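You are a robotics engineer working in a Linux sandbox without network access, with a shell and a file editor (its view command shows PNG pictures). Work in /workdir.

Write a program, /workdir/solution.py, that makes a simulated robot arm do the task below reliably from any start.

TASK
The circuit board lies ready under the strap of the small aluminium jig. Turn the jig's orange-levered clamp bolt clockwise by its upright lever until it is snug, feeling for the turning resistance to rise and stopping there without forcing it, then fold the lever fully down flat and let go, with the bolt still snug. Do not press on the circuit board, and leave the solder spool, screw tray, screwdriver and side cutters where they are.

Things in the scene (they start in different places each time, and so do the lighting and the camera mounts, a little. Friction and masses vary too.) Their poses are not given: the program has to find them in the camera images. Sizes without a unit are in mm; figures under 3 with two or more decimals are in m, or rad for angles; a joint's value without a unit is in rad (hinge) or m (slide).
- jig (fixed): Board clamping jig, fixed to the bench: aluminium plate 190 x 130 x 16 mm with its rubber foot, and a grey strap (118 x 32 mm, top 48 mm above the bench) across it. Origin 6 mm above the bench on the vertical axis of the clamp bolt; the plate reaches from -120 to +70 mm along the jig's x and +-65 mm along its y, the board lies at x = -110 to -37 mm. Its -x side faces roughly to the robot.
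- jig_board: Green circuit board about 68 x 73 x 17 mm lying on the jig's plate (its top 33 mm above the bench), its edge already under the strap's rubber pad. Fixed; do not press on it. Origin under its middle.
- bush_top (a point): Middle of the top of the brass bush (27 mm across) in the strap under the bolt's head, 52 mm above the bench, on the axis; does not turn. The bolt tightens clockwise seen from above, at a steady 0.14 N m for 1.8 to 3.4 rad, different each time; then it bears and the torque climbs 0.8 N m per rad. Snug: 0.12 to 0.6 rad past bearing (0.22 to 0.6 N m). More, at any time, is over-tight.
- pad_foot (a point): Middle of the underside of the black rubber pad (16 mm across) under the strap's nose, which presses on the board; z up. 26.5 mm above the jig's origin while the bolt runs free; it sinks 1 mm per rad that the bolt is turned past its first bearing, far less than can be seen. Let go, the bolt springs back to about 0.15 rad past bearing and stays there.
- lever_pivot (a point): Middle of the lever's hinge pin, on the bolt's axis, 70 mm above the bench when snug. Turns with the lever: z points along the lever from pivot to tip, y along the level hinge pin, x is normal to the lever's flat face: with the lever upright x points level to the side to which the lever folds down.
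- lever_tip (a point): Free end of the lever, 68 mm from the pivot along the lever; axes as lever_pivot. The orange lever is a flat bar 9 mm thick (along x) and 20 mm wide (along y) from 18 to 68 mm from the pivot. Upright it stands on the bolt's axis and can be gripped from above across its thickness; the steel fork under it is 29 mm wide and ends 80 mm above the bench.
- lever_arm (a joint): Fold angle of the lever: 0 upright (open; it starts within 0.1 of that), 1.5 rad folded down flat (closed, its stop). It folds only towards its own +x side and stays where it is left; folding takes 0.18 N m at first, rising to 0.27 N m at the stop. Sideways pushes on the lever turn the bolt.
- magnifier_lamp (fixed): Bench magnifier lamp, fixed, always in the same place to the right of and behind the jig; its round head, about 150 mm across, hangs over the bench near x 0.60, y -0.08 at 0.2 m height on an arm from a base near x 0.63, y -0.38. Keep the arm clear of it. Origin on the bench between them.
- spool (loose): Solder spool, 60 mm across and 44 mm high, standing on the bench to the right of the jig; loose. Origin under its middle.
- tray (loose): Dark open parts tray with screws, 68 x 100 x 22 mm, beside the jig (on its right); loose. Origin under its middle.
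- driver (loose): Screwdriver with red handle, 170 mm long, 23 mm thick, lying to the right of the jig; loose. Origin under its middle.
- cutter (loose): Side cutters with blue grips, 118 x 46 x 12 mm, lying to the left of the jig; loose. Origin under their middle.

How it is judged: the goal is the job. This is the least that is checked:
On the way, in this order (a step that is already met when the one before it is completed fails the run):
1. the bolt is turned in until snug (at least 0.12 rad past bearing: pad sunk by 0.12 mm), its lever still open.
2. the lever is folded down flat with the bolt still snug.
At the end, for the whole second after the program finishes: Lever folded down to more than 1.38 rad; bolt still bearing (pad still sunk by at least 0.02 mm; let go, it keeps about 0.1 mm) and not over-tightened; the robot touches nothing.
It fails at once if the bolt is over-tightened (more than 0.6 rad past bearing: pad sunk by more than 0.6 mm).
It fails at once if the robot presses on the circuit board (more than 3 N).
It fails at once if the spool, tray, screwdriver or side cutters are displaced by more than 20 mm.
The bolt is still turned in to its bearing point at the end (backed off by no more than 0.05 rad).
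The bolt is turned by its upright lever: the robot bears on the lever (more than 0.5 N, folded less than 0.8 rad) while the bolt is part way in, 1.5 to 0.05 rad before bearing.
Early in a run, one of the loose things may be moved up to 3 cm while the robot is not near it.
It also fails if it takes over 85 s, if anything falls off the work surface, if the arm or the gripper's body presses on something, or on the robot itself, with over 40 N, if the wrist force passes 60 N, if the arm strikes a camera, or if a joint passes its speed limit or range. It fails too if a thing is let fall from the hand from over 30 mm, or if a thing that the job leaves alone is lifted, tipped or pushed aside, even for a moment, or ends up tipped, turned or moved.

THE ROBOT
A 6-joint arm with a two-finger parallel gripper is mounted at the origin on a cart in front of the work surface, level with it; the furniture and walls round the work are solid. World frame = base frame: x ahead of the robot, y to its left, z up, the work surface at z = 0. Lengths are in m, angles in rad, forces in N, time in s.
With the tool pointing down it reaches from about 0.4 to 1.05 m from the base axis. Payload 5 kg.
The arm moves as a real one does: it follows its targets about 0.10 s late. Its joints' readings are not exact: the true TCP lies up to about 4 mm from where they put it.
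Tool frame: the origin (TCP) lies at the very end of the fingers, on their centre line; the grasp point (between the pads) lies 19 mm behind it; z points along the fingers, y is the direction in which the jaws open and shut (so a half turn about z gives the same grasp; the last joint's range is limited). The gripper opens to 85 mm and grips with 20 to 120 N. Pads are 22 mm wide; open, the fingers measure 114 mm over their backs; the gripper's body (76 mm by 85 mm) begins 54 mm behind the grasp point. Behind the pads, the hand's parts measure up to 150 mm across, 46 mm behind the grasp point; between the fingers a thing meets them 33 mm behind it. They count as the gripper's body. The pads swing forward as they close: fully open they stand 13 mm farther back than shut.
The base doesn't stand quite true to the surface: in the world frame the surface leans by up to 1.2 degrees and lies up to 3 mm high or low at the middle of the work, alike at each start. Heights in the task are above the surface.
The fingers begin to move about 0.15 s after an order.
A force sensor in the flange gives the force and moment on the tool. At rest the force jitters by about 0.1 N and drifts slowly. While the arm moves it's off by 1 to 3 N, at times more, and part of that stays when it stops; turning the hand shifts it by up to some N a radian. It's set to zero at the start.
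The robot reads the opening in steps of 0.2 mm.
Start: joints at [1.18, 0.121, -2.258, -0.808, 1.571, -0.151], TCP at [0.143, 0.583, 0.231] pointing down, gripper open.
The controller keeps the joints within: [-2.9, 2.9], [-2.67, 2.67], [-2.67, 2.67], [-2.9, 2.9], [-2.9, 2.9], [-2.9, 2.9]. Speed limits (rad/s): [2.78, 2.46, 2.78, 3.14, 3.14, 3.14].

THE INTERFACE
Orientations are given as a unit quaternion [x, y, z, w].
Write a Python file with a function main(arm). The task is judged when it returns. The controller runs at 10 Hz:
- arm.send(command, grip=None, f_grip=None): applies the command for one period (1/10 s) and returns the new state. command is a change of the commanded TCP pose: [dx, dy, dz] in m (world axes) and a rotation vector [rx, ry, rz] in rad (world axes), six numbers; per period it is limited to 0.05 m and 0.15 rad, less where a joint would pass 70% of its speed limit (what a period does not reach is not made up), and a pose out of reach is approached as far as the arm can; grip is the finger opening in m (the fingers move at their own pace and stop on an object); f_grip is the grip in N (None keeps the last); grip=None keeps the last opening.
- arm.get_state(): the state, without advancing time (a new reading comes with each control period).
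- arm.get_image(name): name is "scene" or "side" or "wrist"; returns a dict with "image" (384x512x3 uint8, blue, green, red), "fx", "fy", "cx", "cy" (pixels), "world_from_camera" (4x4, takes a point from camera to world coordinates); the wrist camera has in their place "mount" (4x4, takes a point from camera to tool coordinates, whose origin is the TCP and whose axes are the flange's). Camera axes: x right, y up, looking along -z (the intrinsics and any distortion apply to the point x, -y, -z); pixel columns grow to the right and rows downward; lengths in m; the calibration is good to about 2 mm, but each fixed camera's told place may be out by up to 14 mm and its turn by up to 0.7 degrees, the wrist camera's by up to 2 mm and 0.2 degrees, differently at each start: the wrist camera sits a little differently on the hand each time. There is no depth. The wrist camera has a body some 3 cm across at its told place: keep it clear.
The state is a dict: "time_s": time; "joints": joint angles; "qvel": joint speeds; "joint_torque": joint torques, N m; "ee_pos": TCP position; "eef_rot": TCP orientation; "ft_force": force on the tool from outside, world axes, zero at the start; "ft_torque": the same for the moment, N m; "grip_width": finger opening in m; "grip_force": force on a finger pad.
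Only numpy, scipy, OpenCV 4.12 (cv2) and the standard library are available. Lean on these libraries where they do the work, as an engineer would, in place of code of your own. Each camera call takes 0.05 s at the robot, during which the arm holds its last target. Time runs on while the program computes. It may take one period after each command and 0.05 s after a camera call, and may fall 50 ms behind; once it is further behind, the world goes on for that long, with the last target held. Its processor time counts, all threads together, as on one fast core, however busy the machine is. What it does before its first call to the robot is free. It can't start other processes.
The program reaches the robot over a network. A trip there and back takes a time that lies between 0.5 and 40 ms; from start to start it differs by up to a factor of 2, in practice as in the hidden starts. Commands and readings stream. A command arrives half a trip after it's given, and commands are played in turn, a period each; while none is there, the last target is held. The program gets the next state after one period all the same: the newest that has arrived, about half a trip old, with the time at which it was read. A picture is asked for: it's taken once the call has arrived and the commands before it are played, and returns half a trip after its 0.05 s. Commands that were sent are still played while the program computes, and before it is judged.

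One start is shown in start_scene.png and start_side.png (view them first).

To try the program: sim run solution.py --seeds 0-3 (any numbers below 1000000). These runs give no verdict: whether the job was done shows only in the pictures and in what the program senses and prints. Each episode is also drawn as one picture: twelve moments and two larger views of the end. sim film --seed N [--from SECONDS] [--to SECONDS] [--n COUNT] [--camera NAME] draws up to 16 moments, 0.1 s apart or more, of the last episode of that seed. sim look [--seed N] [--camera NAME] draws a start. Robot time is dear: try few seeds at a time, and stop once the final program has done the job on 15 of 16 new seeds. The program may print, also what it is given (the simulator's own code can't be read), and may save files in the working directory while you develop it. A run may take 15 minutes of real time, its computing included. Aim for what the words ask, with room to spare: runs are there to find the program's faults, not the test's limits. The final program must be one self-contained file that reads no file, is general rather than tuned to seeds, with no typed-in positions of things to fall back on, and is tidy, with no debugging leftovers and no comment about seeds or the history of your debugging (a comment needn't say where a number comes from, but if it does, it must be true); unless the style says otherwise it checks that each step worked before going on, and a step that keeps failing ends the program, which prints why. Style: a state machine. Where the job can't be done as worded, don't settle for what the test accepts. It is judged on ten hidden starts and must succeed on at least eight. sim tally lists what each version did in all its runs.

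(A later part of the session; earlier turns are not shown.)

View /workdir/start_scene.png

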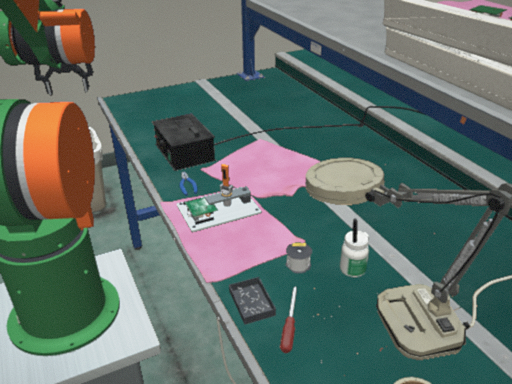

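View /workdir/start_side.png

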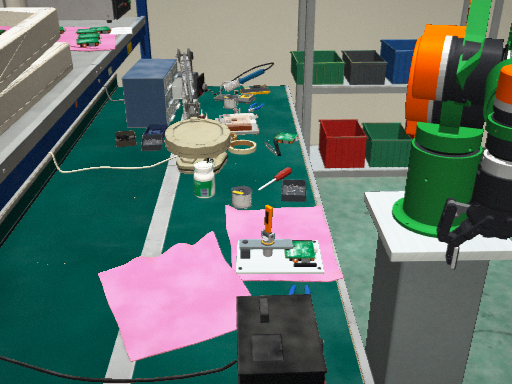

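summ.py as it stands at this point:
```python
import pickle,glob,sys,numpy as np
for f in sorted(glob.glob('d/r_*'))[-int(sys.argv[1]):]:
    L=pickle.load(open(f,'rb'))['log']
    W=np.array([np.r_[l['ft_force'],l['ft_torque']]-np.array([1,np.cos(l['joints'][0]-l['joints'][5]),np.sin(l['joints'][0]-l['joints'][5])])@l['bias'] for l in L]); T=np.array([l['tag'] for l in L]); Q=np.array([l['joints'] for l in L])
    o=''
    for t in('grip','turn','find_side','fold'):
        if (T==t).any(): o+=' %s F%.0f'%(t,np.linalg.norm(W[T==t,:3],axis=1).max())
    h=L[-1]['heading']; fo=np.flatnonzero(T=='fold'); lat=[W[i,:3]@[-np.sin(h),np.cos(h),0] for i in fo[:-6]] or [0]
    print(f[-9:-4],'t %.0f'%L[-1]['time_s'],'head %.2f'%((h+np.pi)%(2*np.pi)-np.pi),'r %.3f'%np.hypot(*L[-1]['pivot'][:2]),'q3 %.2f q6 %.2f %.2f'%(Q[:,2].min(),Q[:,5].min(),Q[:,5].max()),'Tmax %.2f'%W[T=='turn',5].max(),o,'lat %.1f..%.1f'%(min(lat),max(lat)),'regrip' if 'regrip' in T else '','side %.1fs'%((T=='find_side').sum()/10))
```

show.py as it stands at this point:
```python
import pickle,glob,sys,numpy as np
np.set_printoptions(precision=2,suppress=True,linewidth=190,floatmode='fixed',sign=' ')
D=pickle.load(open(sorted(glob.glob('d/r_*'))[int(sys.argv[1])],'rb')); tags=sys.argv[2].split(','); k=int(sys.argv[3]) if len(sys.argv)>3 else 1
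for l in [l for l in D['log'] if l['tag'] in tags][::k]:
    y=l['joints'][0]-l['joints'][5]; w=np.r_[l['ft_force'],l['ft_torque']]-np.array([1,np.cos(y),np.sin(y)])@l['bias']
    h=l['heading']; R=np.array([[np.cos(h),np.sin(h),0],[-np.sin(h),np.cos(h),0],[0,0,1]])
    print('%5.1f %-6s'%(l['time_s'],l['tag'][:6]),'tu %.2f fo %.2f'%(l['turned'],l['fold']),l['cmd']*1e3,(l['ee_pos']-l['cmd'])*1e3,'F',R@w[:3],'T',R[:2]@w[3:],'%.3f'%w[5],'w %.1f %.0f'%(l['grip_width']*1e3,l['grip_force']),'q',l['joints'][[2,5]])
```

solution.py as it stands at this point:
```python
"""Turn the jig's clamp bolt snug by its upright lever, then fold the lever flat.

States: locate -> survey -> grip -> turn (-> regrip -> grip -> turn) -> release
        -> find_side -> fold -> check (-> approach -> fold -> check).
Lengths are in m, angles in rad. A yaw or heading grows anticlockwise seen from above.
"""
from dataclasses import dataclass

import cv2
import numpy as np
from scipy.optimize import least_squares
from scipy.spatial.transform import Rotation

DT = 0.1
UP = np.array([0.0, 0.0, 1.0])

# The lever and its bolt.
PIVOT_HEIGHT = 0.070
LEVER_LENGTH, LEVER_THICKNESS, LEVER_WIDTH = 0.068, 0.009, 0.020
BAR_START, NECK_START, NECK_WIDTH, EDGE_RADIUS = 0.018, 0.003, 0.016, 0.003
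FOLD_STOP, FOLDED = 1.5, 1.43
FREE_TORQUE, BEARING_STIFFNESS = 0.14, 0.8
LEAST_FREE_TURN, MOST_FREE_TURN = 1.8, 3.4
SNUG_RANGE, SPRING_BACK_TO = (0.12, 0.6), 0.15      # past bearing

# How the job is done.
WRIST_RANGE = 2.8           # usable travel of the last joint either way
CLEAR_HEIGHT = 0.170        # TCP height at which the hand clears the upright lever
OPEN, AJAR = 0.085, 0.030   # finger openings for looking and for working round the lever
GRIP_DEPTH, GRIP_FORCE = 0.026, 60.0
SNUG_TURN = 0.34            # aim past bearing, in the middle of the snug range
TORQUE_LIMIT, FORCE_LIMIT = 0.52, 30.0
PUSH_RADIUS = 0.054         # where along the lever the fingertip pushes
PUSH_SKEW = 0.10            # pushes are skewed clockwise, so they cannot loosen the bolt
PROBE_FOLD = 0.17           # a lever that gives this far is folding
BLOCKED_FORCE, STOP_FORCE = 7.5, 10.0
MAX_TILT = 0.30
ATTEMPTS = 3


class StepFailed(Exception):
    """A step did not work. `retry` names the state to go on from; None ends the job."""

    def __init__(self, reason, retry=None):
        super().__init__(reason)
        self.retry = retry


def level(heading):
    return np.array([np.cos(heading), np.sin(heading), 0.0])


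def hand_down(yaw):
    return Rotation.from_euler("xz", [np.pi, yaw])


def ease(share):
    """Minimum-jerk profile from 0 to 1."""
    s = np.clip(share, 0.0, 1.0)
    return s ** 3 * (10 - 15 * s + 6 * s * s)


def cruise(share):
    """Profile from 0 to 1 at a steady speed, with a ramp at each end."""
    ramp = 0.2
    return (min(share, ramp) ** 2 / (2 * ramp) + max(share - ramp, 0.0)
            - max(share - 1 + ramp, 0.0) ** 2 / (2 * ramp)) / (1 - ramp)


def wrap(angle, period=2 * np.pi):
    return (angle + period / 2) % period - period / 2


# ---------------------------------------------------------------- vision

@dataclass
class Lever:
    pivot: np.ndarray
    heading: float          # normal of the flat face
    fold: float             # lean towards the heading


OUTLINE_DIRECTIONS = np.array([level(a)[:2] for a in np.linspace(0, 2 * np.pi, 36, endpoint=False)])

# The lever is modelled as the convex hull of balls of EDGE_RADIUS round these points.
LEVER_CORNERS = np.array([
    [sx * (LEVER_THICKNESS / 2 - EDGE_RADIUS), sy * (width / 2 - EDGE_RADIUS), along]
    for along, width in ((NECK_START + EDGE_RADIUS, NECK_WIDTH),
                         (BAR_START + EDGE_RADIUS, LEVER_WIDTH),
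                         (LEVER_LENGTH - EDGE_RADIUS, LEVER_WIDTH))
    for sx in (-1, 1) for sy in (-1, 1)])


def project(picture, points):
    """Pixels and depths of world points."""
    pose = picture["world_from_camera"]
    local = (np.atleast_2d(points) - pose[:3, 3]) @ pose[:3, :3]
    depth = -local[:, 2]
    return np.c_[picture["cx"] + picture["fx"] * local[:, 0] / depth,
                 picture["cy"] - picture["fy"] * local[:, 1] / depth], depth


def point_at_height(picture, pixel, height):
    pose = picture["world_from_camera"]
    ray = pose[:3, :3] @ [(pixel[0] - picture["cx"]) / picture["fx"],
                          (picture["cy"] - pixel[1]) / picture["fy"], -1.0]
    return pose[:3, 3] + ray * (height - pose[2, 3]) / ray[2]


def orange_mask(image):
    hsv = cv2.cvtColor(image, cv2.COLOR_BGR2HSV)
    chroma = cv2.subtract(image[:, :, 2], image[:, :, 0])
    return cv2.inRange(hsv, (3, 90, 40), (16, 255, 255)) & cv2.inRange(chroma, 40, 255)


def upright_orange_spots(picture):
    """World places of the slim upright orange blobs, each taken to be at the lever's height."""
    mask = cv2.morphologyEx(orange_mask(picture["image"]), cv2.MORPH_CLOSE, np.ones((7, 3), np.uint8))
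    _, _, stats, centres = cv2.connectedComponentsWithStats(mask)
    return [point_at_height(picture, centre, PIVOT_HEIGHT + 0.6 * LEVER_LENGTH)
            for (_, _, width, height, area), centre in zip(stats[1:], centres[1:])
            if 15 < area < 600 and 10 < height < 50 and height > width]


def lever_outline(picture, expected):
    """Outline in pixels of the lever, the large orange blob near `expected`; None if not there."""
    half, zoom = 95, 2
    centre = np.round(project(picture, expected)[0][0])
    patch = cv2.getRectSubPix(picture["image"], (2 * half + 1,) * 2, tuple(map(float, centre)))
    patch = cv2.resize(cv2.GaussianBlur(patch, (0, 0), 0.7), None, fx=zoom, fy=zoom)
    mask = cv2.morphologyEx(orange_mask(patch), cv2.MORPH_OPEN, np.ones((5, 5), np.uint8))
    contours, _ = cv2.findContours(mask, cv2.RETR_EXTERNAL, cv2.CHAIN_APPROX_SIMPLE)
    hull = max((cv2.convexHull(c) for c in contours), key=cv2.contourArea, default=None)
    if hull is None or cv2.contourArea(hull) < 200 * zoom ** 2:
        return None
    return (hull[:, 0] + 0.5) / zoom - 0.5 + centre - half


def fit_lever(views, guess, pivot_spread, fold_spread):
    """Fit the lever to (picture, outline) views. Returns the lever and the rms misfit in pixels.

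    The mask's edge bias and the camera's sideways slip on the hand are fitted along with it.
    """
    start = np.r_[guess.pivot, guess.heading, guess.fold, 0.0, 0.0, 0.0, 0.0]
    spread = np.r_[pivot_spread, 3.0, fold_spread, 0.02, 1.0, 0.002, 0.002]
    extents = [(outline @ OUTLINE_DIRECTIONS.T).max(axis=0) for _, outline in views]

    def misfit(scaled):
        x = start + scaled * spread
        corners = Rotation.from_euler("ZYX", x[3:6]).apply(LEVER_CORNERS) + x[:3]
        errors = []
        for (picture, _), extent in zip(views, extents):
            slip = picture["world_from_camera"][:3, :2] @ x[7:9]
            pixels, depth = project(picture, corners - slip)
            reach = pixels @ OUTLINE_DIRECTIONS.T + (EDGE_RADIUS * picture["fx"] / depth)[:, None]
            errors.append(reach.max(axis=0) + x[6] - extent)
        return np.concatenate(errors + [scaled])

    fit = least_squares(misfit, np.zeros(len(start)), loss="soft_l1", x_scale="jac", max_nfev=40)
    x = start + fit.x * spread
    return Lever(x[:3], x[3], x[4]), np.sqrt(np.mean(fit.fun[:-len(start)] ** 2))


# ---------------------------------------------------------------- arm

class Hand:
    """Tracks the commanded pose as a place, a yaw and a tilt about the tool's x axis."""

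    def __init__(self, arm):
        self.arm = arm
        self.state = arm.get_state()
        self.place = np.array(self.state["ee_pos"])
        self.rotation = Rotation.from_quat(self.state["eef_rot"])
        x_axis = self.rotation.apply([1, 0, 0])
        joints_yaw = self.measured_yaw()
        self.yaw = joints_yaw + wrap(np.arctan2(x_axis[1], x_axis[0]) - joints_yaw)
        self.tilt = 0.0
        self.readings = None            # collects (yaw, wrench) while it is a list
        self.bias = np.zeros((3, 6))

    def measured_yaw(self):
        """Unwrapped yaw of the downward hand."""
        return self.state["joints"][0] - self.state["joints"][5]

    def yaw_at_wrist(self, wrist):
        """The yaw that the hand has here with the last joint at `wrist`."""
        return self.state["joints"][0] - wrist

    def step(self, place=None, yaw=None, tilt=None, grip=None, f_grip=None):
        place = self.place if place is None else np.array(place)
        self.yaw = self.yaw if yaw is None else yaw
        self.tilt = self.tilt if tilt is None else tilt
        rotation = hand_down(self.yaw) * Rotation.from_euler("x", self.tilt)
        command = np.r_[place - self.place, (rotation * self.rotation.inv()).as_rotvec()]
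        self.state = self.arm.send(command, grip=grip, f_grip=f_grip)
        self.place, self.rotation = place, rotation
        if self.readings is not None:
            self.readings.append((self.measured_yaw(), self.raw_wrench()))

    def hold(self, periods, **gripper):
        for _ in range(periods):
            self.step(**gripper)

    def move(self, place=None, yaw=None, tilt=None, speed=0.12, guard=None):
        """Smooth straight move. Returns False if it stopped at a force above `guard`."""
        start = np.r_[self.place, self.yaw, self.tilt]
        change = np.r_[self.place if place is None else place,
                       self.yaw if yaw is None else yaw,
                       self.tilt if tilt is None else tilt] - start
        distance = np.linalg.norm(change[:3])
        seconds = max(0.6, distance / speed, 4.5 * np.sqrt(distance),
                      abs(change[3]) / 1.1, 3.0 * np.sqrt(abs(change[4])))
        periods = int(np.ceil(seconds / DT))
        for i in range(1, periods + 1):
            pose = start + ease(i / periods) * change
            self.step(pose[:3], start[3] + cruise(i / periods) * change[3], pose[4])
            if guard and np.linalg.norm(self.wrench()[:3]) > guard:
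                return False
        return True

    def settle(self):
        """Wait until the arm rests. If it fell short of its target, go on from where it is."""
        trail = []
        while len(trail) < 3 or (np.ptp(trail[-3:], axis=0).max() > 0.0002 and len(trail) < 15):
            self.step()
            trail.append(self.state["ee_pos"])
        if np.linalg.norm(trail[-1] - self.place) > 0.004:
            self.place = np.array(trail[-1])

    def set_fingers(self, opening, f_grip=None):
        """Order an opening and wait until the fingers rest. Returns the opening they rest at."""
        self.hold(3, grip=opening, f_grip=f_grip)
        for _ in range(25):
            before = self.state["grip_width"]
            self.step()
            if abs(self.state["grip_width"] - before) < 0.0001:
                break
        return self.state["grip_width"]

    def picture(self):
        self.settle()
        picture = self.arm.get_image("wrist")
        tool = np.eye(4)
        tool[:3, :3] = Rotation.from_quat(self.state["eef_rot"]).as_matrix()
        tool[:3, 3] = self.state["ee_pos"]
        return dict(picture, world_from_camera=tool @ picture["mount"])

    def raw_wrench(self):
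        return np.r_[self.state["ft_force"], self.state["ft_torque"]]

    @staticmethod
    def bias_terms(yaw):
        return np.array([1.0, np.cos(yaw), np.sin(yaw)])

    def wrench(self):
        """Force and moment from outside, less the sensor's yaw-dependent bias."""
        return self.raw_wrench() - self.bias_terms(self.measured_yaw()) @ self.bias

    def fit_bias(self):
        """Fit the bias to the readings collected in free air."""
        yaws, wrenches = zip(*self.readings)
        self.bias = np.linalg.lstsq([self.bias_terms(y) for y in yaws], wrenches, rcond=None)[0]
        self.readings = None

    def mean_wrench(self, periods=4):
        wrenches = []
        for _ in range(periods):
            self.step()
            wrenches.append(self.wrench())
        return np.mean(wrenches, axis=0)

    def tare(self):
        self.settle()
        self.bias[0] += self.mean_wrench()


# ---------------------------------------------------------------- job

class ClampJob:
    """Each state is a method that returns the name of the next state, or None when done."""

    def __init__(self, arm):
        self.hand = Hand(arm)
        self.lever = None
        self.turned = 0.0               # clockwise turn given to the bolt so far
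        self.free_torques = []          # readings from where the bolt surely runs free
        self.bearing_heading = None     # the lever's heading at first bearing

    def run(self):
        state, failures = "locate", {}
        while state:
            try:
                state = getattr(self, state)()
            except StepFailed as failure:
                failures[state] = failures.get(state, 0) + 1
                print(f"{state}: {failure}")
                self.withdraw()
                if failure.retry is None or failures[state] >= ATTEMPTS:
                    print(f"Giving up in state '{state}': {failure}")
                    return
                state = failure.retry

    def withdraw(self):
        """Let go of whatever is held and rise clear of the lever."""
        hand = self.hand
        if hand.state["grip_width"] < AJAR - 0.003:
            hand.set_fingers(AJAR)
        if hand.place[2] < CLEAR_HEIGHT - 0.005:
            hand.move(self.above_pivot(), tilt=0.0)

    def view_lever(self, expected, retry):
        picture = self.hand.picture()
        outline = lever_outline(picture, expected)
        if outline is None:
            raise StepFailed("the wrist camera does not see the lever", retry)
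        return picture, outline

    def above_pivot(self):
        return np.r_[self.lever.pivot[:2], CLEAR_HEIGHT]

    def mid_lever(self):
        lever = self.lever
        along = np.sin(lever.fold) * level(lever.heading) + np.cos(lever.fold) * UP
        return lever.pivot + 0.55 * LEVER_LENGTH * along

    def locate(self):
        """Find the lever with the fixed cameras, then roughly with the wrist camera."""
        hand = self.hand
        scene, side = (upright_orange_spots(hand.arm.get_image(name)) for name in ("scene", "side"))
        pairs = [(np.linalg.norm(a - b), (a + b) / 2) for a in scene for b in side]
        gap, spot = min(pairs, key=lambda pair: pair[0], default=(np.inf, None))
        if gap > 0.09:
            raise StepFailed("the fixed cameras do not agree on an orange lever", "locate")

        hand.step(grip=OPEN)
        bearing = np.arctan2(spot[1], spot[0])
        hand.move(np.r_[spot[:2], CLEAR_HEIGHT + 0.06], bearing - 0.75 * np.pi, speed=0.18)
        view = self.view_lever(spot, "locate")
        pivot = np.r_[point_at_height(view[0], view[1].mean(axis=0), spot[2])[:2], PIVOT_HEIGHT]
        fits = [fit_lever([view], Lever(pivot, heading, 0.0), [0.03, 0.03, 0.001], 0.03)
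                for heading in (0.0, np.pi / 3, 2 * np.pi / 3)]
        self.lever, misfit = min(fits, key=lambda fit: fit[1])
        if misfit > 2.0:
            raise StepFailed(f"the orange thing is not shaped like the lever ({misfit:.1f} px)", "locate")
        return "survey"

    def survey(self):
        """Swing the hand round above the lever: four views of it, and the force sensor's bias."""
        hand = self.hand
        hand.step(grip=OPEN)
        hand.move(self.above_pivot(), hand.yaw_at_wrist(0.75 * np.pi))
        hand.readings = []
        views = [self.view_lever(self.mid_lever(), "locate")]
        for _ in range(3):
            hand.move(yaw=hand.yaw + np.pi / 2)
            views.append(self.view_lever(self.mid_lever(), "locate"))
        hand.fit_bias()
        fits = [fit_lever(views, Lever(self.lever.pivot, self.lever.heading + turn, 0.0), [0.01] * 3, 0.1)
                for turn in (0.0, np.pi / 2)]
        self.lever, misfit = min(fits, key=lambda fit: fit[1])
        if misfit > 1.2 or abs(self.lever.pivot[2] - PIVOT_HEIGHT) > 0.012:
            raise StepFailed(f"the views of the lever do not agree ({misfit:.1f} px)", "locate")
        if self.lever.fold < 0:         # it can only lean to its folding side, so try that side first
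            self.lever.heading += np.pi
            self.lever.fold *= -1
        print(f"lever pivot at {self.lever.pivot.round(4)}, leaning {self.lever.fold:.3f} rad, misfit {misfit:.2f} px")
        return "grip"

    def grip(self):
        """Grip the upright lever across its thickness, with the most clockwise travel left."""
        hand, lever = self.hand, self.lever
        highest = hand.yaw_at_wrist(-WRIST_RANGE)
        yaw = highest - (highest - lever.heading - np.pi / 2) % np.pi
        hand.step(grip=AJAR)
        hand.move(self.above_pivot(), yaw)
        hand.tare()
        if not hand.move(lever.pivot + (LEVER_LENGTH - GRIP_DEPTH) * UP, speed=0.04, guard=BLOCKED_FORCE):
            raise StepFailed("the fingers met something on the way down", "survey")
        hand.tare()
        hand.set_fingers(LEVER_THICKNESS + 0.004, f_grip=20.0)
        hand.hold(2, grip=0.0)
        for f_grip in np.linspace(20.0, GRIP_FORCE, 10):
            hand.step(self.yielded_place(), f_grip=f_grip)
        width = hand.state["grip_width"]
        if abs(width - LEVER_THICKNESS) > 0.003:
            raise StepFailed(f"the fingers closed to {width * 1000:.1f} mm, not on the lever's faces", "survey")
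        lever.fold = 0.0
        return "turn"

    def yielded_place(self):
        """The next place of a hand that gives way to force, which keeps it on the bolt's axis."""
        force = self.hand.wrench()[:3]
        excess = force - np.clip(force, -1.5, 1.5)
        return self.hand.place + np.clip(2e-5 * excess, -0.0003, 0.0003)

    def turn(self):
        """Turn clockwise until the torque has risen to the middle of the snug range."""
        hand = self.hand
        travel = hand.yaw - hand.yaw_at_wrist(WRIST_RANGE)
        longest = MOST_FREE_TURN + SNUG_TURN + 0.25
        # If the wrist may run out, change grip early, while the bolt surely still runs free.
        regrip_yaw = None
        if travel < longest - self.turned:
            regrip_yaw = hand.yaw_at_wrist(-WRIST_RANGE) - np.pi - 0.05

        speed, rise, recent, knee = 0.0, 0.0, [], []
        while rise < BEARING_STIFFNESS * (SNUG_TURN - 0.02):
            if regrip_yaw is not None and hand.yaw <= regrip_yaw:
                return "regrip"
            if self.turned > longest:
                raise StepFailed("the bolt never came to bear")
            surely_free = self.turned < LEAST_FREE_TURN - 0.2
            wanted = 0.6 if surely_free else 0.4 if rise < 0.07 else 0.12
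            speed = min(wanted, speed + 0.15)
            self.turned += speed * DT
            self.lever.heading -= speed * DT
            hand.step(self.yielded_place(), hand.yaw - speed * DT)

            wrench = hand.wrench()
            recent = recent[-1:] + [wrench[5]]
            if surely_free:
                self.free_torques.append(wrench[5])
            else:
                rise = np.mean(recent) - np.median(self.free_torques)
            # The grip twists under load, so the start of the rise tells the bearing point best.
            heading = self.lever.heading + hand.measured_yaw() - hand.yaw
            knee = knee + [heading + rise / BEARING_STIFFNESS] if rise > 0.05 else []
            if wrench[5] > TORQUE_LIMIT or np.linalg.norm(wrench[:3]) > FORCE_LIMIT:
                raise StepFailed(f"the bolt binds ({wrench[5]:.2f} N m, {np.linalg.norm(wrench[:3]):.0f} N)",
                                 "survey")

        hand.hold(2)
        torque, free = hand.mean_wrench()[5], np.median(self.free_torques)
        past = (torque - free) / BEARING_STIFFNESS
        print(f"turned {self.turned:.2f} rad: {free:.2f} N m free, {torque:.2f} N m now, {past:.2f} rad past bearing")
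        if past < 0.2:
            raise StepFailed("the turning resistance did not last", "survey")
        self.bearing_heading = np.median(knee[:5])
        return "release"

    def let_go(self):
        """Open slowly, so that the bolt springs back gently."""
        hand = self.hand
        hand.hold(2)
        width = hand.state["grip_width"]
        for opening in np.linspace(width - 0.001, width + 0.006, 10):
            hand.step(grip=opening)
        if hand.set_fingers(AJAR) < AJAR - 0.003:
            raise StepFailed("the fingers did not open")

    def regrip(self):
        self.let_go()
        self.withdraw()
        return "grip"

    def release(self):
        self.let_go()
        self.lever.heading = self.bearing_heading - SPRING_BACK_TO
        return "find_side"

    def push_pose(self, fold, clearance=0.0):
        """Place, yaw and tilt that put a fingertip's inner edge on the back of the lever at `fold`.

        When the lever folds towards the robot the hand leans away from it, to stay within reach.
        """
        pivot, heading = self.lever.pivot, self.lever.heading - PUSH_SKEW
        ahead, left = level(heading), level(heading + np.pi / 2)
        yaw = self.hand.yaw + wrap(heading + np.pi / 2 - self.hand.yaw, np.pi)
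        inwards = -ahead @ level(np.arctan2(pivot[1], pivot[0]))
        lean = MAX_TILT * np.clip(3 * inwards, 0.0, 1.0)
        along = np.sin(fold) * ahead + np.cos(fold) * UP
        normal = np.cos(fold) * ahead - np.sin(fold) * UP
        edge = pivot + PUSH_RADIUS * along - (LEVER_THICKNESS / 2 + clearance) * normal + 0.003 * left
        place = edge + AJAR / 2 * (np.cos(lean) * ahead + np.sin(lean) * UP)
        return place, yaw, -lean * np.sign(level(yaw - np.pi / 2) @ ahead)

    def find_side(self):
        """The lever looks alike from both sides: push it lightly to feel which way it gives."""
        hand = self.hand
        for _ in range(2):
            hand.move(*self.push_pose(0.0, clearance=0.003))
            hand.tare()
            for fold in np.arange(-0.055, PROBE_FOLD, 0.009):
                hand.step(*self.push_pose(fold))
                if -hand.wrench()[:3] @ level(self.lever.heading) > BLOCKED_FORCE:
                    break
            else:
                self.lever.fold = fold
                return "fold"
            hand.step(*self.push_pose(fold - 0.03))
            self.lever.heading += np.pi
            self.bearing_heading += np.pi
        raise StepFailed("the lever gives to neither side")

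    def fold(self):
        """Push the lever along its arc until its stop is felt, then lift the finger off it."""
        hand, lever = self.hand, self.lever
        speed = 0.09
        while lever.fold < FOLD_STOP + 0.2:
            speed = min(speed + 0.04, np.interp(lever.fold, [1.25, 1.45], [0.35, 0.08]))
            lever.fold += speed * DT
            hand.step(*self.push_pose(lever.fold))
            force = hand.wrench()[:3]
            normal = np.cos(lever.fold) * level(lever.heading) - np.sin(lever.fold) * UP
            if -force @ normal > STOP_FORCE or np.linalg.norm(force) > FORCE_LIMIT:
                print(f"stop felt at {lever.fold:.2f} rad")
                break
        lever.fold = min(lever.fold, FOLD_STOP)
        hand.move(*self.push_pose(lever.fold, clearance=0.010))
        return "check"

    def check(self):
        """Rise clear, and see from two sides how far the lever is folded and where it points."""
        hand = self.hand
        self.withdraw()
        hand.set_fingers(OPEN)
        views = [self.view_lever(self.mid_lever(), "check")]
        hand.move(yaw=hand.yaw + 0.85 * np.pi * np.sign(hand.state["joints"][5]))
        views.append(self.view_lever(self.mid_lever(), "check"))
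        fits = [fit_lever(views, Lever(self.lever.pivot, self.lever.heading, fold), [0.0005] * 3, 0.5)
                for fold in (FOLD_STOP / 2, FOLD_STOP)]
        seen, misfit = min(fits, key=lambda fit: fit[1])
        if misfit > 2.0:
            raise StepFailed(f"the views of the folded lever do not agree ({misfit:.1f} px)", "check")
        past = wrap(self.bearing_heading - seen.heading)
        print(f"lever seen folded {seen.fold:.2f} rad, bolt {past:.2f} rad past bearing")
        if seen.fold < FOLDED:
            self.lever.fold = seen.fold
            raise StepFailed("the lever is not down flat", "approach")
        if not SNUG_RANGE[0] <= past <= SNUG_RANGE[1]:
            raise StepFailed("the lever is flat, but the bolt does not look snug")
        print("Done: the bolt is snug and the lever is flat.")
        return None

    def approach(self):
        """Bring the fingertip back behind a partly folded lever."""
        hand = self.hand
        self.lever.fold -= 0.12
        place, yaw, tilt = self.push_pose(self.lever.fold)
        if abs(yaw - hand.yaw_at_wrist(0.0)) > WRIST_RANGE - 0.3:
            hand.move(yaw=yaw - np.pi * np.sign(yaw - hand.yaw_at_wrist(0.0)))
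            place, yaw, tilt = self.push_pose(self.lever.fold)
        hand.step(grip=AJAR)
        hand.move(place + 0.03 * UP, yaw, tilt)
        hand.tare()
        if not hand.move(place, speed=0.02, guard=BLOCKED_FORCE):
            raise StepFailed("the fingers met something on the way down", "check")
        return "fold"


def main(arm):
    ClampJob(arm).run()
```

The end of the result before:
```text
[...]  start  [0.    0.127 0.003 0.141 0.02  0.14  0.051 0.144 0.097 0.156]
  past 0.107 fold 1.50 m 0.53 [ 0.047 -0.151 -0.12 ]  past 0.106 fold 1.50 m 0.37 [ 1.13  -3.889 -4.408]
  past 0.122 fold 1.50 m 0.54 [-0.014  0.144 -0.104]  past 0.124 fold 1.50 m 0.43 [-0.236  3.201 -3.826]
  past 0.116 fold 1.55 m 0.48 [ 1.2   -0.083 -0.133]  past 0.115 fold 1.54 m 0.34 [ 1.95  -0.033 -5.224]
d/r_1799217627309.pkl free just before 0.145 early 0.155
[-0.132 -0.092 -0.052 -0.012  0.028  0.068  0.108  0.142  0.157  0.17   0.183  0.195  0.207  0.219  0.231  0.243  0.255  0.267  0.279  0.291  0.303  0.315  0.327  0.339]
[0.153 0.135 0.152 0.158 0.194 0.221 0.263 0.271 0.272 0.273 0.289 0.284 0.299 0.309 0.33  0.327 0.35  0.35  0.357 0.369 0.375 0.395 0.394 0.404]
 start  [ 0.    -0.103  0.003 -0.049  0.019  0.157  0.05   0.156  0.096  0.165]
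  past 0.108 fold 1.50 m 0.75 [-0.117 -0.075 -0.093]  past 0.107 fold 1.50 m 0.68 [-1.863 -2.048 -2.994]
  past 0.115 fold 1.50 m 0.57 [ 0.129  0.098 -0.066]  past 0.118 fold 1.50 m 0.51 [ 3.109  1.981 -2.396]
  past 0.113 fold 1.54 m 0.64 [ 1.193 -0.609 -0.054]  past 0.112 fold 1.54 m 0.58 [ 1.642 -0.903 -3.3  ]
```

```bash
cd /workdir; python3 - <<'E'
s=open('solution.py').read()
def rep(a,b):
    global s
    assert s.count(a)==1,a
    s=s.replace(a,b)
rep('''            if surely_free:
                self.free_torques.append(wrench[5])
            else:
                rise = np.mean(recent) - np.median(self.free_torques)
''','''            if surely_free:
                self.free_torques.append(wrench[5])
            free = np.median(self.free_torques)
            rise = 0.0 if surely_free else np.mean(recent) - free
''')
rep("knee = knee + [heading + rise / BEARING_STIFFNESS] if rise > 0.05 else []","knee = knee + [heading + (wrench[5] - free) / BEARING_STIFFNESS] if rise > 0.03 else []")
rep("torque, free = hand.mean_wrench()[5], np.median(self.free_torques)","torque = hand.mean_wrench()[5]")
rep("np.median(knee[:5])","np.mean(knee[:3])")
rep("FOLDED = 1.5, 1.43","FOLDED = 1.5, 1.45")
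open('solution.py','w').write(s)
E
cat > t1.txt <<'E'

_rel=ClampJob.release; _chk=ClampJob.check
def _look(s):
    h=s.hand; v=[s.view_lever(s.mid_lever(),None)]; h.move(yaw=h.yaw+np.pi/2*np.sign(h.state['joints'][5])); v.append(s.view_lever(s.mid_lever(),None))
    l,m=fit_lever(v,s.lever,[.001]*3,.1); print('LOOK t',h.state['time_s'],'past',wrap(s.bearing_heading-l.heading),l.fold,m)
def release(s):
    n=_rel(s); h=s.hand; y=h.yaw; s.withdraw(); h.set_fingers(OPEN); _look(s); _look(s)
    h.step(grip=AJAR); h.move(yaw=y); h.move(s.lever.pivot+.05*UP)
    s.lever.heading+=np.pi; s.bearing_heading+=np.pi
    return n
def check(s):
    try: return _chk(s)
    finally: s.hand.hold(30); _look(s)
ClampJob.release=release; ClampJob.check=check
E
cat solution.py t1.txt wrap.txt > dev.py; sim run dev.py --seeds 4; python3 summ.py 1; python3 show.py -1 find_side | cut -c1-150 | head -60
```

```text
seed 4: ran (58.88 s)
  peaks (forces smoothed over 0.04 s; joint_speed as a share of its limit): {'wrist_N': 11.23, 'joint_speed': 0.42}
  printed:
    lever pivot at [0.4878 0.1743 0.0671], leaning 0.082 rad, misfit 0.38 px
    turned 2.29 rad: 0.15 N m free, 0.43 N m now, 0.35 rad past bearing
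    LOOK t 29.3167 past 0.14678740383694855 0.009460242925417943 0.21692738024372762
    LOOK t 31.5167 past 0.14343051463790424 0.010532968249336146 0.21004930509259606
    stop felt at 1.52 rad
    lever seen folded 1.51 rad, bolt 0.13 rad past bearing
    Done: the bolt is snug and the lever is flat.
    LOOK t 57.525 past 0.12880551680208363 1.4939126800157938 0.46757973141897824
    /workdir/d/r_1799217804127.pkl
seed 4 drawn, picture: /workdir/pics/film_19_4.png
1 run
04127 t 58 head -0.98 r 0.518 q3 -2.53 q6 -2.49 2.34 Tmax 0.44  grip F7 turn F12 find_side F8 fold F12 lat 3.0..5.3  side 7.8s
 33.5 find_s tu 2.29 fo 0.00 [ 487.79  174.36  117.11] [-0.10  0.01  0.07] F [ 0.41  0.39 -0.82] T [ 0.00 -0.04] -0.000 w 30.1 0 q [-2.52 -0.20]
 33.6 find_s tu 2.29 fo 0.00 [ 487.60  174.52  117.30] [ 0.59 -0.03  0.90] F [ 0.71  0.22 -1.00] T [ 0.02 -0.03] 0.007 w 30.1 0 q [-2.52 -0.20]
 33.7 find_s tu 2.29 fo 0.00 [ 487.18  174.86  117.71] [ 1.09 -0.02  0.97] F [ 0.24  0.14 -0.35] T [-0.01  0.00] 0.018 w 30.1 0 q [-2.52 -0.21]
 33.8 find_s tu 2.29 fo 0.00 [ 486.53  175.40  118.35] [ 0.89 -0.21 -0.02] F [ 0.42 -0.33 -0.18] T [ 0.01 -0.00] 0.003 w 30.1 0 q [-2.52 -0.23]
 33.9 find_s tu 2.29 fo 0.00 [ 485.69  176.09  119.17] [ 0.72 -0.52 -0.71] F [ 0.27 -0.52 -0.88] T [ 0.01  0.02] 0.005 w 30.1 0 q [-2.52 -0.25]
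 34.0 find_s tu 2.29 fo 0.00 [ 484.75  176.86  120.10] [ 0.78 -0.69 -0.82] F [-0.28  0.46 -0.54] T [ 0.02  0.02] 0.030 w 30.1 0 q [-2.52 -0.27]
 34.1 find_s tu 2.29 fo 0.00 [ 483.81  177.64  121.03] [ 0.79 -0.84 -0.59] F [-0.01  0.02 -1.14] T [ 0.01  0.05] 0.022 w 30.1 0 q [-2.52 -0.29]
 34.2 find_s tu 2.29 fo 0.00 [ 482.97  178.33  121.85] [ 0.36 -0.87 -0.55] F [-0.35 -0.11 -1.44] T [ 0.01  0.07] 0.017 w 30.1 0 q [-2.52 -0.31]
 34.3 find_s tu 2.29 fo 0.00 [ 482.32  178.87  122.49] [-0.33 -0.87 -0.67] F [-0.31  0.02 -0.75] T [ 0.03  0.07] 0.017 w 30.1 0 q [-2.52 -0.33]
 34.4 find_s tu 2.29 fo 0.00 [ 481.90  179.21  122.90] [-0.24 -0.65 -0.33] F [-0.49  0.44 -1.14] T [ 0.01  0.10] 0.022 w 30.1 0 q [-2.52 -0.35]
 34.5 find_s tu 2.29 fo 0.00 [ 481.71  179.36  123.09] [ 0.18 -0.33  0.20] F [ 0.02  0.20 -1.41] T [ 0.02  0.10] -0.002 w 30.1 0 q [-2.52 -0.36]
 34.6 find_s tu 2.29 fo 0.00 [ 481.68  179.39  123.12] [ 0.24 -0.07  0.39] F [-0.16  0.53 -0.62] T [ 0.01  0.10] 0.016 w 30.1 0 q [-2.52 -0.37]
 34.7 find_s tu 2.29 fo 0.00 [ 481.68  179.39  123.12] [ 0.00  0.06  0.17] F [-0.43  0.30 -0.42] T [ 0.01  0.11] 0.004 w 30.1 0 q [-2.52 -0.38]
 34.8 find_s tu 2.29 fo 0.00 [ 481.68  179.39  123.12] [-0.06  0.08  0.11] F [-0.10  0.06 -0.73] T [ 0.02  0.11] 0.007 w 30.1 0 q [-2.52 -0.38]
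 34.9 find_s tu 2.29 fo 0.00 [ 481.68  179.39  123.12] [-0.06  0.09  0.11] F [-0.22  0.35 -0.83] T [ 0.01  0.10] 0.004 w 30.1 0 q [-2.52 -0.38]
 35.0 find_s tu 2.29 fo 0.00 [ 481.68  179.39  123.12] [-0.12  0.11  0.08] F [-0.22  0.44 -0.78] T [ 0.00  0.10] 0.020 w 30.1 0 q [-2.52 -0.38]
 35.1 find_s tu 2.29 fo 0.00 [ 481.68  179.39  123.12] [-0.12  0.09  0.06] F [-0.11  0.21 -0.69] T [ 0.03  0.11] 0.011 w 30.1 0 q [-2.52 -0.38]
 35.2 find_s tu 2.29 fo 0.00 [ 481.68  179.39  123.12] [-0.11  0.09  0.07] F [-0.02  0.45 -0.69] T [ 0.03  0.09] -0.009 w 30.1 0 q [-2.52 -0.38]
 35.3 find_s tu 2.29 fo 0.00 [ 481.68  179.39  123.12] [-0.10  0.09  0.08] F [-0.27  0.14 -0.74] T [ 0.02  0.09] 0.013 w 30.1 0 q [-2.52 -0.38]
 35.4 find_s tu 2.29 fo 0.00 [ 481.66  179.42  122.79] [-0.09  0.05  0.41] F [ 0.14  0.32 -0.08] T [-0.01 -0.00] -0.003 w 30.1 0 q [-2.52 -0.38]
 35.5 find_s tu 2.29 fo 0.00 [ 481.43  179.85  122.85] [ 0.14 -0.37  0.32] F [-0.21  0.22 -0.11] T [ 0.01  0.00] -0.010 w 30.1 0 q [-2.52 -0.38]
 35.6 find_s tu 2.29 fo 0.00 [ 481.20  180.27  122.91] [ 0.49 -0.78  0.36] F [ 0.06 -0.21 -0.10] T [ 0.01 -0.00] -0.004 w 30.1 0 q [-2.52 -0.38]
 35.7 find_s tu 2.29 fo 0.00 [ 480.97  180.70  122.97] [ 0.74 -1.01  0.40] F [-0.07 -0.17 -0.53] T [-0.00  0.01] -0.008 w 30.1 0 q [-2.52 -0.38]
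 35.8 find_s tu 2.29 fo 0.00 [ 480.74  181.13  123.02] [ 0.81 -0.77  0.40] F [ 0.31 -0.21 -0.08] T [-0.00 -0.01] 0.003 w 30.1 0 q [-2.52 -0.37]
 35.9 find_s tu 2.29 fo 0.00 [ 480.51  181.55  123.07] [ 0.85 -0.54  0.41] F [ 0.05  0.34  0.16] T [ 0.01 -0.01] -0.011 w 30.1 0 q [-2.52 -0.37]
 36.0 find_s tu 2.29 fo 0.00 [ 480.28  181.98  123.11] [ 0.94 -0.39  0.43] F [-0.86  0.55  0.22] T [ 0.05  0.13] -0.008 w 30.1 0 q [-2.52 -0.37]
 36.1 find_s tu 2.29 fo 0.00 [ 480.05  182.41  123.15] [ 1.03 -0.35  0.45] F [-1.38  0.24 -0.12] T [ 0.11  0.31] -0.001 w 30.1 1 q [-2.52 -0.37]
 36.2 find_s tu 2.29 fo 0.00 [ 479.82  182.84  123.19] [ 0.89 -0.40  0.29] F [-3.44  0.31  0.61] T [ 0.11  0.55] 0.010 w 30.1 1 q [-2.52 -0.37]
 36.3 find_s tu 2.29 fo 0.00 [ 479.59  183.27  123.22] [ 0.64 -0.46  0.10] F [-4.25 -0.11  3.13] T [ 0.06  0.82] 0.020 w 30.1 2 q [-2.52 -0.37]
 36.4 find_s tu 2.29 fo 0.00 [ 479.36  183.69  123.24] [ 0.57 -0.50  0.07] F [-5.62 -0.17  3.73] T [ 0.07  1.02] 0.023 w 30.1 3 q [-2.52 -0.37]
 36.5 find_s tu 2.29 fo 0.00 [ 479.13  184.12  123.26] [ 0.56 -0.52  0.16] F [-6.75 -0.00  2.98] T [ 0.04  1.24] 0.024 w 30.1 3 q [-2.52 -0.37]
 36.6 find_s tu 2.29 fo 0.00 [ 478.89  184.55  123.28] [ 0.63 -0.58  0.24] F [-7.52 -0.09  2.25] T [ 0.06  1.43] 0.030 w 30.1 4 q [-2.52 -0.37]
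 36.7 find_s tu 2.29 fo 0.00 [ 479.66  183.12  123.21] [-0.26  1.07  0.31] F [-8.04  0.25  2.23] T [ 0.08  1.53] 0.047 w 30.1 4 q [-2.52 -0.37]
 36.8 find_s tu 2.29 fo 0.00 [ 479.74  183.05  123.20] [-0.24  0.81  0.29] F [ 7.55  0.15  1.86] T [-0.04 -1.39] 0.034 w 30.1 4 q [-2.52 -0.37]
 36.9 find_s tu 2.29 fo 0.00 [ 480.17  182.63  123.13] [-0.58  0.99  0.38] F [ 6.30  0.21  0.88] T [-0.00 -1.24] 0.008 w 30.1 3 q [-2.52 -0.37]
 37.0 find_s tu 2.29 fo 0.00 [ 481.15  181.68  122.99] [-0.92  1.17  0.85] F [ 3.85  0.24 -3.38] T [ 0.03 -0.77] -0.004 w 30.1 2 q [-2.52 -0.37]
 37.1 find_s tu 2.29 fo 0.00 [ 482.68  180.19  122.76] [-1.47  1.52  1.06] F [ 0.33  0.59 -1.44] T [-0.06 -0.08] 0.006 w 30.1 0 q [-2.52 -0.36]
 37.2 find_s tu 2.29 fo 0.00 [ 484.64  178.28  122.47] [-2.40  1.86  0.59] F [-0.38 -0.20 -0.12] T [ 0.01  0.05] -0.007 w 30.1 0 q [-2.52 -0.36]
 37.3 find_s tu 2.29 fo 0.00 [ 486.84  176.14  122.15] [-3.15  2.05 -0.10] F [-1.35 -0.58  0.24] T [ 0.00  0.05] -0.008 w 30.1 0 q [-2.52 -0.36]
 37.4 find_s tu 2.29 fo 0.00 [ 489.04  174.00  121.82] [-2.88  2.09 -0.23] F [-1.26  0.35  0.32] T [ 0.00  0.07] -0.017 w 30.1 0 q [-2.52 -0.35]
 37.5 find_s tu 2.29 fo 0.00 [ 491.01  172.09  121.53] [-2.26  1.99 -0.11] F [-1.12  0.40  0.23] T [-0.01  0.08] -0.012 w 30.1 0 q [-2.52 -0.35]
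 37.6 find_s tu 2.29 fo 0.00 [ 492.53  170.61  121.30] [-1.76  1.61 -0.12] F [-1.23  0.04 -0.24] T [ 0.02  0.10] -0.011 w 30.1 0 q [-2.51 -0.34]
 37.7 find_s tu 2.29 fo 0.00 [ 493.51  169.66  121.16] [-1.30  1.14 -0.20] F [-0.91  0.14 -0.72] T [ 0.02  0.10] -0.008 w 30.1 0 q [-2.51 -0.34]
 37.8 find_s tu 2.29 fo 0.00 [ 493.95  169.23  121.09] [-0.73  0.62 -0.19] F [-0.29  0.84 -0.04] T [ 0.01  0.11] -0.010 w 30.1 0 q [-2.51 -0.34]
 37.9 find_s tu 2.29 fo 0.00 [ 494.02  169.16  121.08] [-0.23  0.22 -0.03] F [-0.48 -0.07 -0.65] T [ 0.02  0.12] -0.000 w 30.1 0 q [-2.51 -0.34]
 38.0 find_s tu 2.29 fo 0.00 [ 494.02  169.16  121.08] [-0.02  0.04  0.14] F [-0.58 -0.21 -0.98] T [-0.01  0.12] 0.010 w 30.1 0 q [-2.51 -0.34]
 38.1 find_s tu 2.29 fo 0.00 [ 494.02  169.16  121.08] [-0.03 -0.00  0.14] F [-0.47 -0.08 -0.53] T [ 0.00  0.11] -0.005 w 30.1 0 q [-2.51 -0.34]
 38.2 find_s tu 2.29 fo 0.00 [ 494.02  169.16  121.08] [-0.01  0.04  0.18] F [-0.90 -0.29 -0.39] T [ 0.00  0.10] -0.000 w 30.1 0 q [-2.51 -0.34]
 38.3 find_s tu 2.29 fo 0.00 [ 494.02  169.16  121.08] [-0.00  0.00  0.18] F [-0.55 -0.27 -0.30] T [ 0.02  0.11] -0.013 w 30.1 0 q [-2.51 -0.34]
 38.4 find_s tu 2.29 fo 0.00 [ 494.02  169.16  121.08] [ 0.04 -0.01  0.19] F [-0.58 -0.13 -0.26] T [ 0.01  0.11] -0.016 w 30.1 0 q [-2.51 -0.34]
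 38.5 find_s tu 2.29 fo 0.00 [ 494.02  169.16  121.08] [-0.00 -0.01  0.16] F [-0.52 -0.22 -0.10] T [ 0.01  0.12] -0.000 w 30.1 0 q [-2.51 -0.34]
 38.6 find_s tu 2.29 fo 0.00 [ 494.02  169.16  121.08] [ 0.03 -0.01  0.20] F [-0.40 -0.29 -0.37] T [ 0.01  0.11] 0.002 w 30.1 0 q [-2.51 -0.34]
 38.7 find_s tu 2.29 fo 0.00 [ 494.04  169.13  120.75] [ 0.05  0.03  0.58] F [-0.06  0.01  0.04] T [-0.01  0.00] 0.018 w 30.1 0 q [-2.51 -0.34]
 38.8 find_s tu 2.29 fo 0.00 [ 494.27  168.70  120.82] [-0.04  0.47  0.56] F [-0.46  0.34 -0.41] T [-0.00  0.01] -0.002 w 30.1 0 q [-2.51 -0.34]
 38.9 find_s tu 2.29 fo 0.00 [ 494.50  168.28  120.88] [-0.20  0.92  0.36] F [-0.58 -0.17 -0.38] T [-0.02  0.02] -0.011 w 30.1 0 q [-2.51 -0.34]
 39.0 find_s tu 2.29 fo 0.00 [ 494.73  167.85  120.94] [-0.22  1.09  0.32] F [-0.32  0.04 -0.30] T [-0.01 -0.00] -0.008 w 30.1 0 q [-2.51 -0.34]
 39.1 find_s tu 2.29 fo 0.00 [ 494.96  167.42  120.99] [-0.10  0.91  0.36] F [-0.47 -0.03 -0.10] T [ 0.00 -0.01] -0.001 w 30.1 0 q [-2.51 -0.34]
 39.2 find_s tu 2.29 fo 0.00 [ 495.19  167.00  121.04] [-0.12  0.69  0.24] F [-0.19  0.62  0.14] T [ 0.02 -0.00] -0.007 w 30.1 0 q [-2.51 -0.34]
 39.3 find_s tu 2.29 fo 0.00 [ 495.42  166.57  121.08] [-0.16  0.55  0.14] F [-1.28  0.67  0.72] T [ 0.06  0.13] -0.017 w 30.1 0 q [-2.51 -0.34]
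 39.4 find_s tu 2.29 fo 0.00 [ 495.65  166.14  121.12] [-0.16  0.50  0.11] F [-1.90  0.96  1.28] T [ 0.08  0.36] 0.007 w 30.1 1 q [-2.51 -0.34]
```

```bash
cd /workdir; sed -i 's/hand.move(\*self.push_pose(lever.fold, clearance=0.010))/hand.move(*self.push_pose(lever.fold, clearance=0.006), speed=0.003)/; s/then lift the finger off it/then ease the finger off it/' solution.py
cat solution.py wrap.txt > dev.py; sim run dev.py --seeds 4-6 | grep -v -e peaks -e drawn -e pkl; python3 summ.py 3;  python3 show.py -1 fold | cut -c1-150 | tail -36
```

```text
seed 4: ran (44.17 s)
  printed:
    lever pivot at [0.4878 0.1743 0.0671], leaning 0.082 rad, misfit 0.38 px
    turned 2.29 rad: 0.15 N m free, 0.43 N m now, 0.35 rad past bearing
    stop felt at 1.53 rad
    lever seen folded 1.51 rad, bolt 0.13 rad past bearing
    Done: the bolt is snug and the lever is flat.
seed 5: ran (58.48 s)
  printed:
    lever pivot at [0.48   0.2038 0.0667], leaning 0.077 rad, misfit 0.29 px
    turned 3.33 rad: 0.15 N m free, 0.41 N m now, 0.33 rad past bearing
    stop felt at 1.54 rad
    lever seen folded 1.48 rad, bolt 0.16 rad past bearing
    Done: the bolt is snug and the lever is flat.
seed 6: ran (45.78 s)
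  printed:
    lever pivot at [0.4778 0.1771 0.0708], leaning 0.015 rad, misfit 0.30 px
    turned 2.35 rad: 0.16 N m free, 0.42 N m now, 0.33 rad past bearing
    stop felt at 1.59 rad
    lever seen folded 1.55 rad, bolt 0.12 rad past bearing
    Done: the bolt is snug and the lever is flat.
3 run
21575 t 43 head -0.98 r 0.518 q3 -2.53 q6 -2.49 2.34 Tmax 0.44  grip F7 turn F12 find_side F5 fold F13 lat -0.4..5.1  side 4.2s
26793 t 44 head -0.84 r 0.510 q3 -2.54 q6 -2.70 2.33 Tmax 0.43  grip F6 turn F13 find_side F5 fold F14 lat -0.5..5.4  side 4.2s
48895 t 57 head -0.39 r 0.521 q3 -2.52 q6 -2.72 2.35 Tmax 0.42  grip F6 turn F6 find_side F5 fold F14 lat -0.2..5.0 regrip side 4.2s
 48.2 fold   tu 3.33 fo 1.47 [ 541.79  174.58   76.39] [-0.04  0.18  0.59] F [-3.42  4.50  4.36] T [ 0.77  0.68] -0.047 w 30.1 2 q [-2.38 -0.93]
 48.3 fold   tu 3.33 fo 1.48 [ 541.86  174.54   75.97] [-0.03  0.19  0.61] F [-3.38  4.05  4.35] T [ 0.77  0.70] -0.052 w 30.1 2 q [-2.38 -0.93]
 48.4 fold   tu 3.33 fo 1.49 [ 541.92  174.51   75.54] [-0.02  0.17  0.60] F [-3.36  3.87  4.57] T [ 0.78  0.73] -0.053 w 30.1 2 q [-2.38 -0.93]
 48.5 fold   tu 3.33 fo 1.50 [ 541.99  174.47   75.11] [-0.03  0.17  0.58] F [-3.33  3.78  4.60] T [ 0.71  0.66] -0.050 w 30.1 2 q [-2.38 -0.93]
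 48.6 fold   tu 3.33 fo 1.51 [ 542.04  174.44   74.68] [-0.03  0.14  0.57] F [-3.50  3.56  5.33] T [ 0.76  0.69] -0.047 w 30.1 3 q [-2.38 -0.93]
 48.7 fold   tu 3.33 fo 1.51 [ 542.10  174.41   74.25] [ 0.06  0.13  0.65] F [-3.69  3.97  6.47] T [ 0.75  0.77] -0.040 w 30.1 3 q [-2.38 -0.93]
 48.8 fold   tu 3.33 fo 1.52 [ 542.15  174.39   73.82] [ 0.15  0.15  0.74] F [-3.90  3.68  7.69] T [ 0.67  0.86] -0.036 w 30.1 4 q [-2.38 -0.93]
 48.9 fold   tu 3.33 fo 1.53 [ 542.20  174.36   73.39] [ 0.23  0.14  0.83] F [-4.25  2.94  9.29] T [ 0.60  0.96] -0.049 w 30.1 5 q [-2.38 -0.93]
 49.0 fold   tu 3.33 fo 1.54 [ 542.25  174.34   72.96] [ 0.30  0.16  0.90] F [-4.30  2.51 11.13] T [ 0.53  1.01] -0.021 w 30.1 6 q [-2.38 -0.93]
 49.1 fold   tu 3.33 fo 1.50 [ 542.25  174.34   72.97] [ 0.42  0.15  0.60] F [-4.40  2.72 12.73] T [ 0.47  1.00] -0.024 w 30.1 6 q [-2.38 -0.93]
 49.2 fold   tu 3.33 fo 1.50 [ 542.24  174.34   72.99] [ 0.44  0.09  0.45] F [-4.50  2.71 13.05] T [ 0.51  1.07] -0.024 w 30.1 7 q [-2.38 -0.93]
 49.3 fold   tu 3.33 fo 1.50 [ 542.24  174.34   73.06] [ 0.46  0.09  0.38] F [-4.67  2.39 12.96] T [ 0.50  1.08] -0.034 w 30.1 7 q [-2.38 -0.93]
 49.4 fold   tu 3.33 fo 1.50 [ 542.23  174.34   73.17] [ 0.47  0.10  0.28] F [-4.78  2.56 12.84] T [ 0.51  1.09] -0.041 w 30.1 7 q [-2.38 -0.93]
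 49.5 fold   tu 3.33 fo 1.50 [ 542.22  174.35   73.34] [ 0.48  0.08  0.11] F [-4.57  2.77 13.09] T [ 0.52  1.08] -0.030 w 30.1 7 q [-2.38 -0.93]
 49.6 fold   tu 3.33 fo 1.50 [ 542.20  174.36   73.57] [ 0.53  0.07 -0.11] F [-4.65  2.65 12.85] T [ 0.51  1.11] -0.020 w 30.1 7 q [-2.38 -0.93]
 49.7 fold   tu 3.33 fo 1.50 [ 542.18  174.37   73.87] [ 0.53  0.05 -0.32] F [-5.14  2.90 12.14] T [ 0.52  1.17] -0.035 w 30.1 6 q [-2.38 -0.93]
 49.8 fold   tu 3.33 fo 1.50 [ 542.15  174.39   74.23] [ 0.53  0.05 -0.44] F [-6.64  2.65 10.48] T [ 0.54  1.43] -0.047 w 30.1 5 q [-2.38 -0.93]
 49.9 fold   tu 3.33 fo 1.50 [ 542.12  174.40   74.64] [ 0.52  0.06 -0.57] F [-8.46  2.86  8.13] T [ 0.55  1.70] -0.032 w 30.1 4 q [-2.38 -0.93]
 50.0 fold   tu 3.33 fo 1.50 [ 542.08  174.42   75.10] [ 0.62  0.02 -0.62] F [-6.35  1.93  7.15] T [ 0.31  1.33] -0.021 w 30.1 3 q [-2.38 -0.93]
 50.1 fold   tu 3.33 fo 1.50 [ 542.04  174.44   75.60] [ 0.77 -0.09 -0.64] F [-4.68  1.30  5.20] T [ 0.21  0.99] -0.003 w 30.1 3 q [-2.38 -0.93]
 50.2 fold   tu 3.33 fo 1.50 [ 542.00  174.46   76.13] [ 0.90 -0.15 -0.63] F [-3.68  0.76  3.29] T [ 0.12  0.65] 0.009 w 30.1 2 q [-2.38 -0.93]
 50.3 fold   tu 3.33 fo 1.50 [ 541.96  174.49   76.68] [ 1.01 -0.20 -0.44] F [-1.09  0.20  0.51] T [ 0.04  0.22] 0.013 w 30.1 1 q [-2.38 -0.93]
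 50.4 fold   tu 3.33 fo 1.50 [ 541.92  174.51   77.23] [ 0.74 -0.31 -0.33] F [-0.39  0.18 -0.26] T [-0.01  0.02] 0.008 w 30.1 0 q [-2.38 -0.93]
 50.5 fold   tu 3.33 fo 1.50 [ 541.87  174.53   77.78] [ 0.47 -0.39 -0.25] F [-0.18 -0.23 -0.49] T [ 0.02 -0.00] -0.006 w 30.1 0 q [-2.38 -0.93]
 50.6 fold   tu 3.33 fo 1.50 [ 541.83  174.55   78.31] [ 0.35 -0.45 -0.26] F [-0.04  0.42 -0.75] T [ 0.02 -0.03] 0.024 w 30.1 0 q [-2.38 -0.93]
 50.7 fold   tu 3.33 fo 1.50 [ 541.79  174.57   78.81] [ 0.33 -0.46 -0.24] F [-0.45  0.33 -0.82] T [ 0.04 -0.00] -0.023 w 30.1 0 q [-2.38 -0.93]
 50.8 fold   tu 3.33 fo 1.50 [ 541.76  174.59   79.27] [ 0.28 -0.49 -0.26] F [-0.13  0.36 -0.73] T [ 0.02 -0.02] 0.006 w 30.1 0 q [-2.38 -0.93]
 50.9 fold   tu 3.33 fo 1.50 [ 541.73  174.61   79.69] [ 0.25 -0.50 -0.23] F [-0.02  0.06 -0.91] T [ 0.01 -0.03] 0.004 w 30.1 0 q [-2.38 -0.93]
 51.0 fold   tu 3.33 fo 1.50 [ 541.70  174.62   80.04] [ 0.21 -0.47 -0.16] F [-0.45  0.02 -0.91] T [ 0.02 -0.03] -0.023 w 30.1 0 q [-2.38 -0.93]
 51.1 fold   tu 3.33 fo 1.50 [ 541.68  174.64   80.34] [ 0.17 -0.32 -0.10] F [-0.54  0.14 -1.05] T [ 0.01 -0.02] 0.008 w 30.1 0 q [-2.38 -0.93]
 51.2 fold   tu 3.33 fo 1.50 [ 541.66  174.65   80.57] [ 0.09 -0.11 -0.06] F [ 0.03  0.12 -0.50] T [ 0.01 -0.02] 0.009 w 30.1 0 q [-2.38 -0.93]
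 51.3 fold   tu 3.33 fo 1.50 [ 541.65  174.65   80.74] [ 0.06 -0.08 -0.01] F [-0.13  0.08 -0.83] T [ 0.01 -0.02] -0.001 w 30.1 0 q [-2.38 -0.93]
 51.4 fold   tu 3.33 fo 1.50 [ 541.64  174.66   80.86] [ 0.04 -0.04  0.01] F [-0.11 -0.15 -0.96] T [ 0.02 -0.01] 0.011 w 30.1 0 q [-2.38 -0.93]
 51.5 fold   tu 3.33 fo 1.50 [ 541.63  174.66   80.92] [ 0.03 -0.02  0.08] F [-0.35  0.19 -0.76] T [ 0.02 -0.03] 0.001 w 30.1 0 q [-2.38 -0.93]
 51.6 fold   tu 3.33 fo 1.50 [ 541.63  174.66   80.95] [ 0.03  0.00  0.12] F [-0.15  0.11 -0.73] T [ 0.01 -0.03] 0.018 w 30.1 0 q [-2.38 -0.93]
 51.7 fold   tu 3.33 fo 1.50 [ 541.63  174.66   80.95] [-0.01  0.01  0.11] F [-0.09  0.33 -0.55] T [ 0.01 -0.02] 0.003 w 30.1 0 q [-2.38 -0.93]
```

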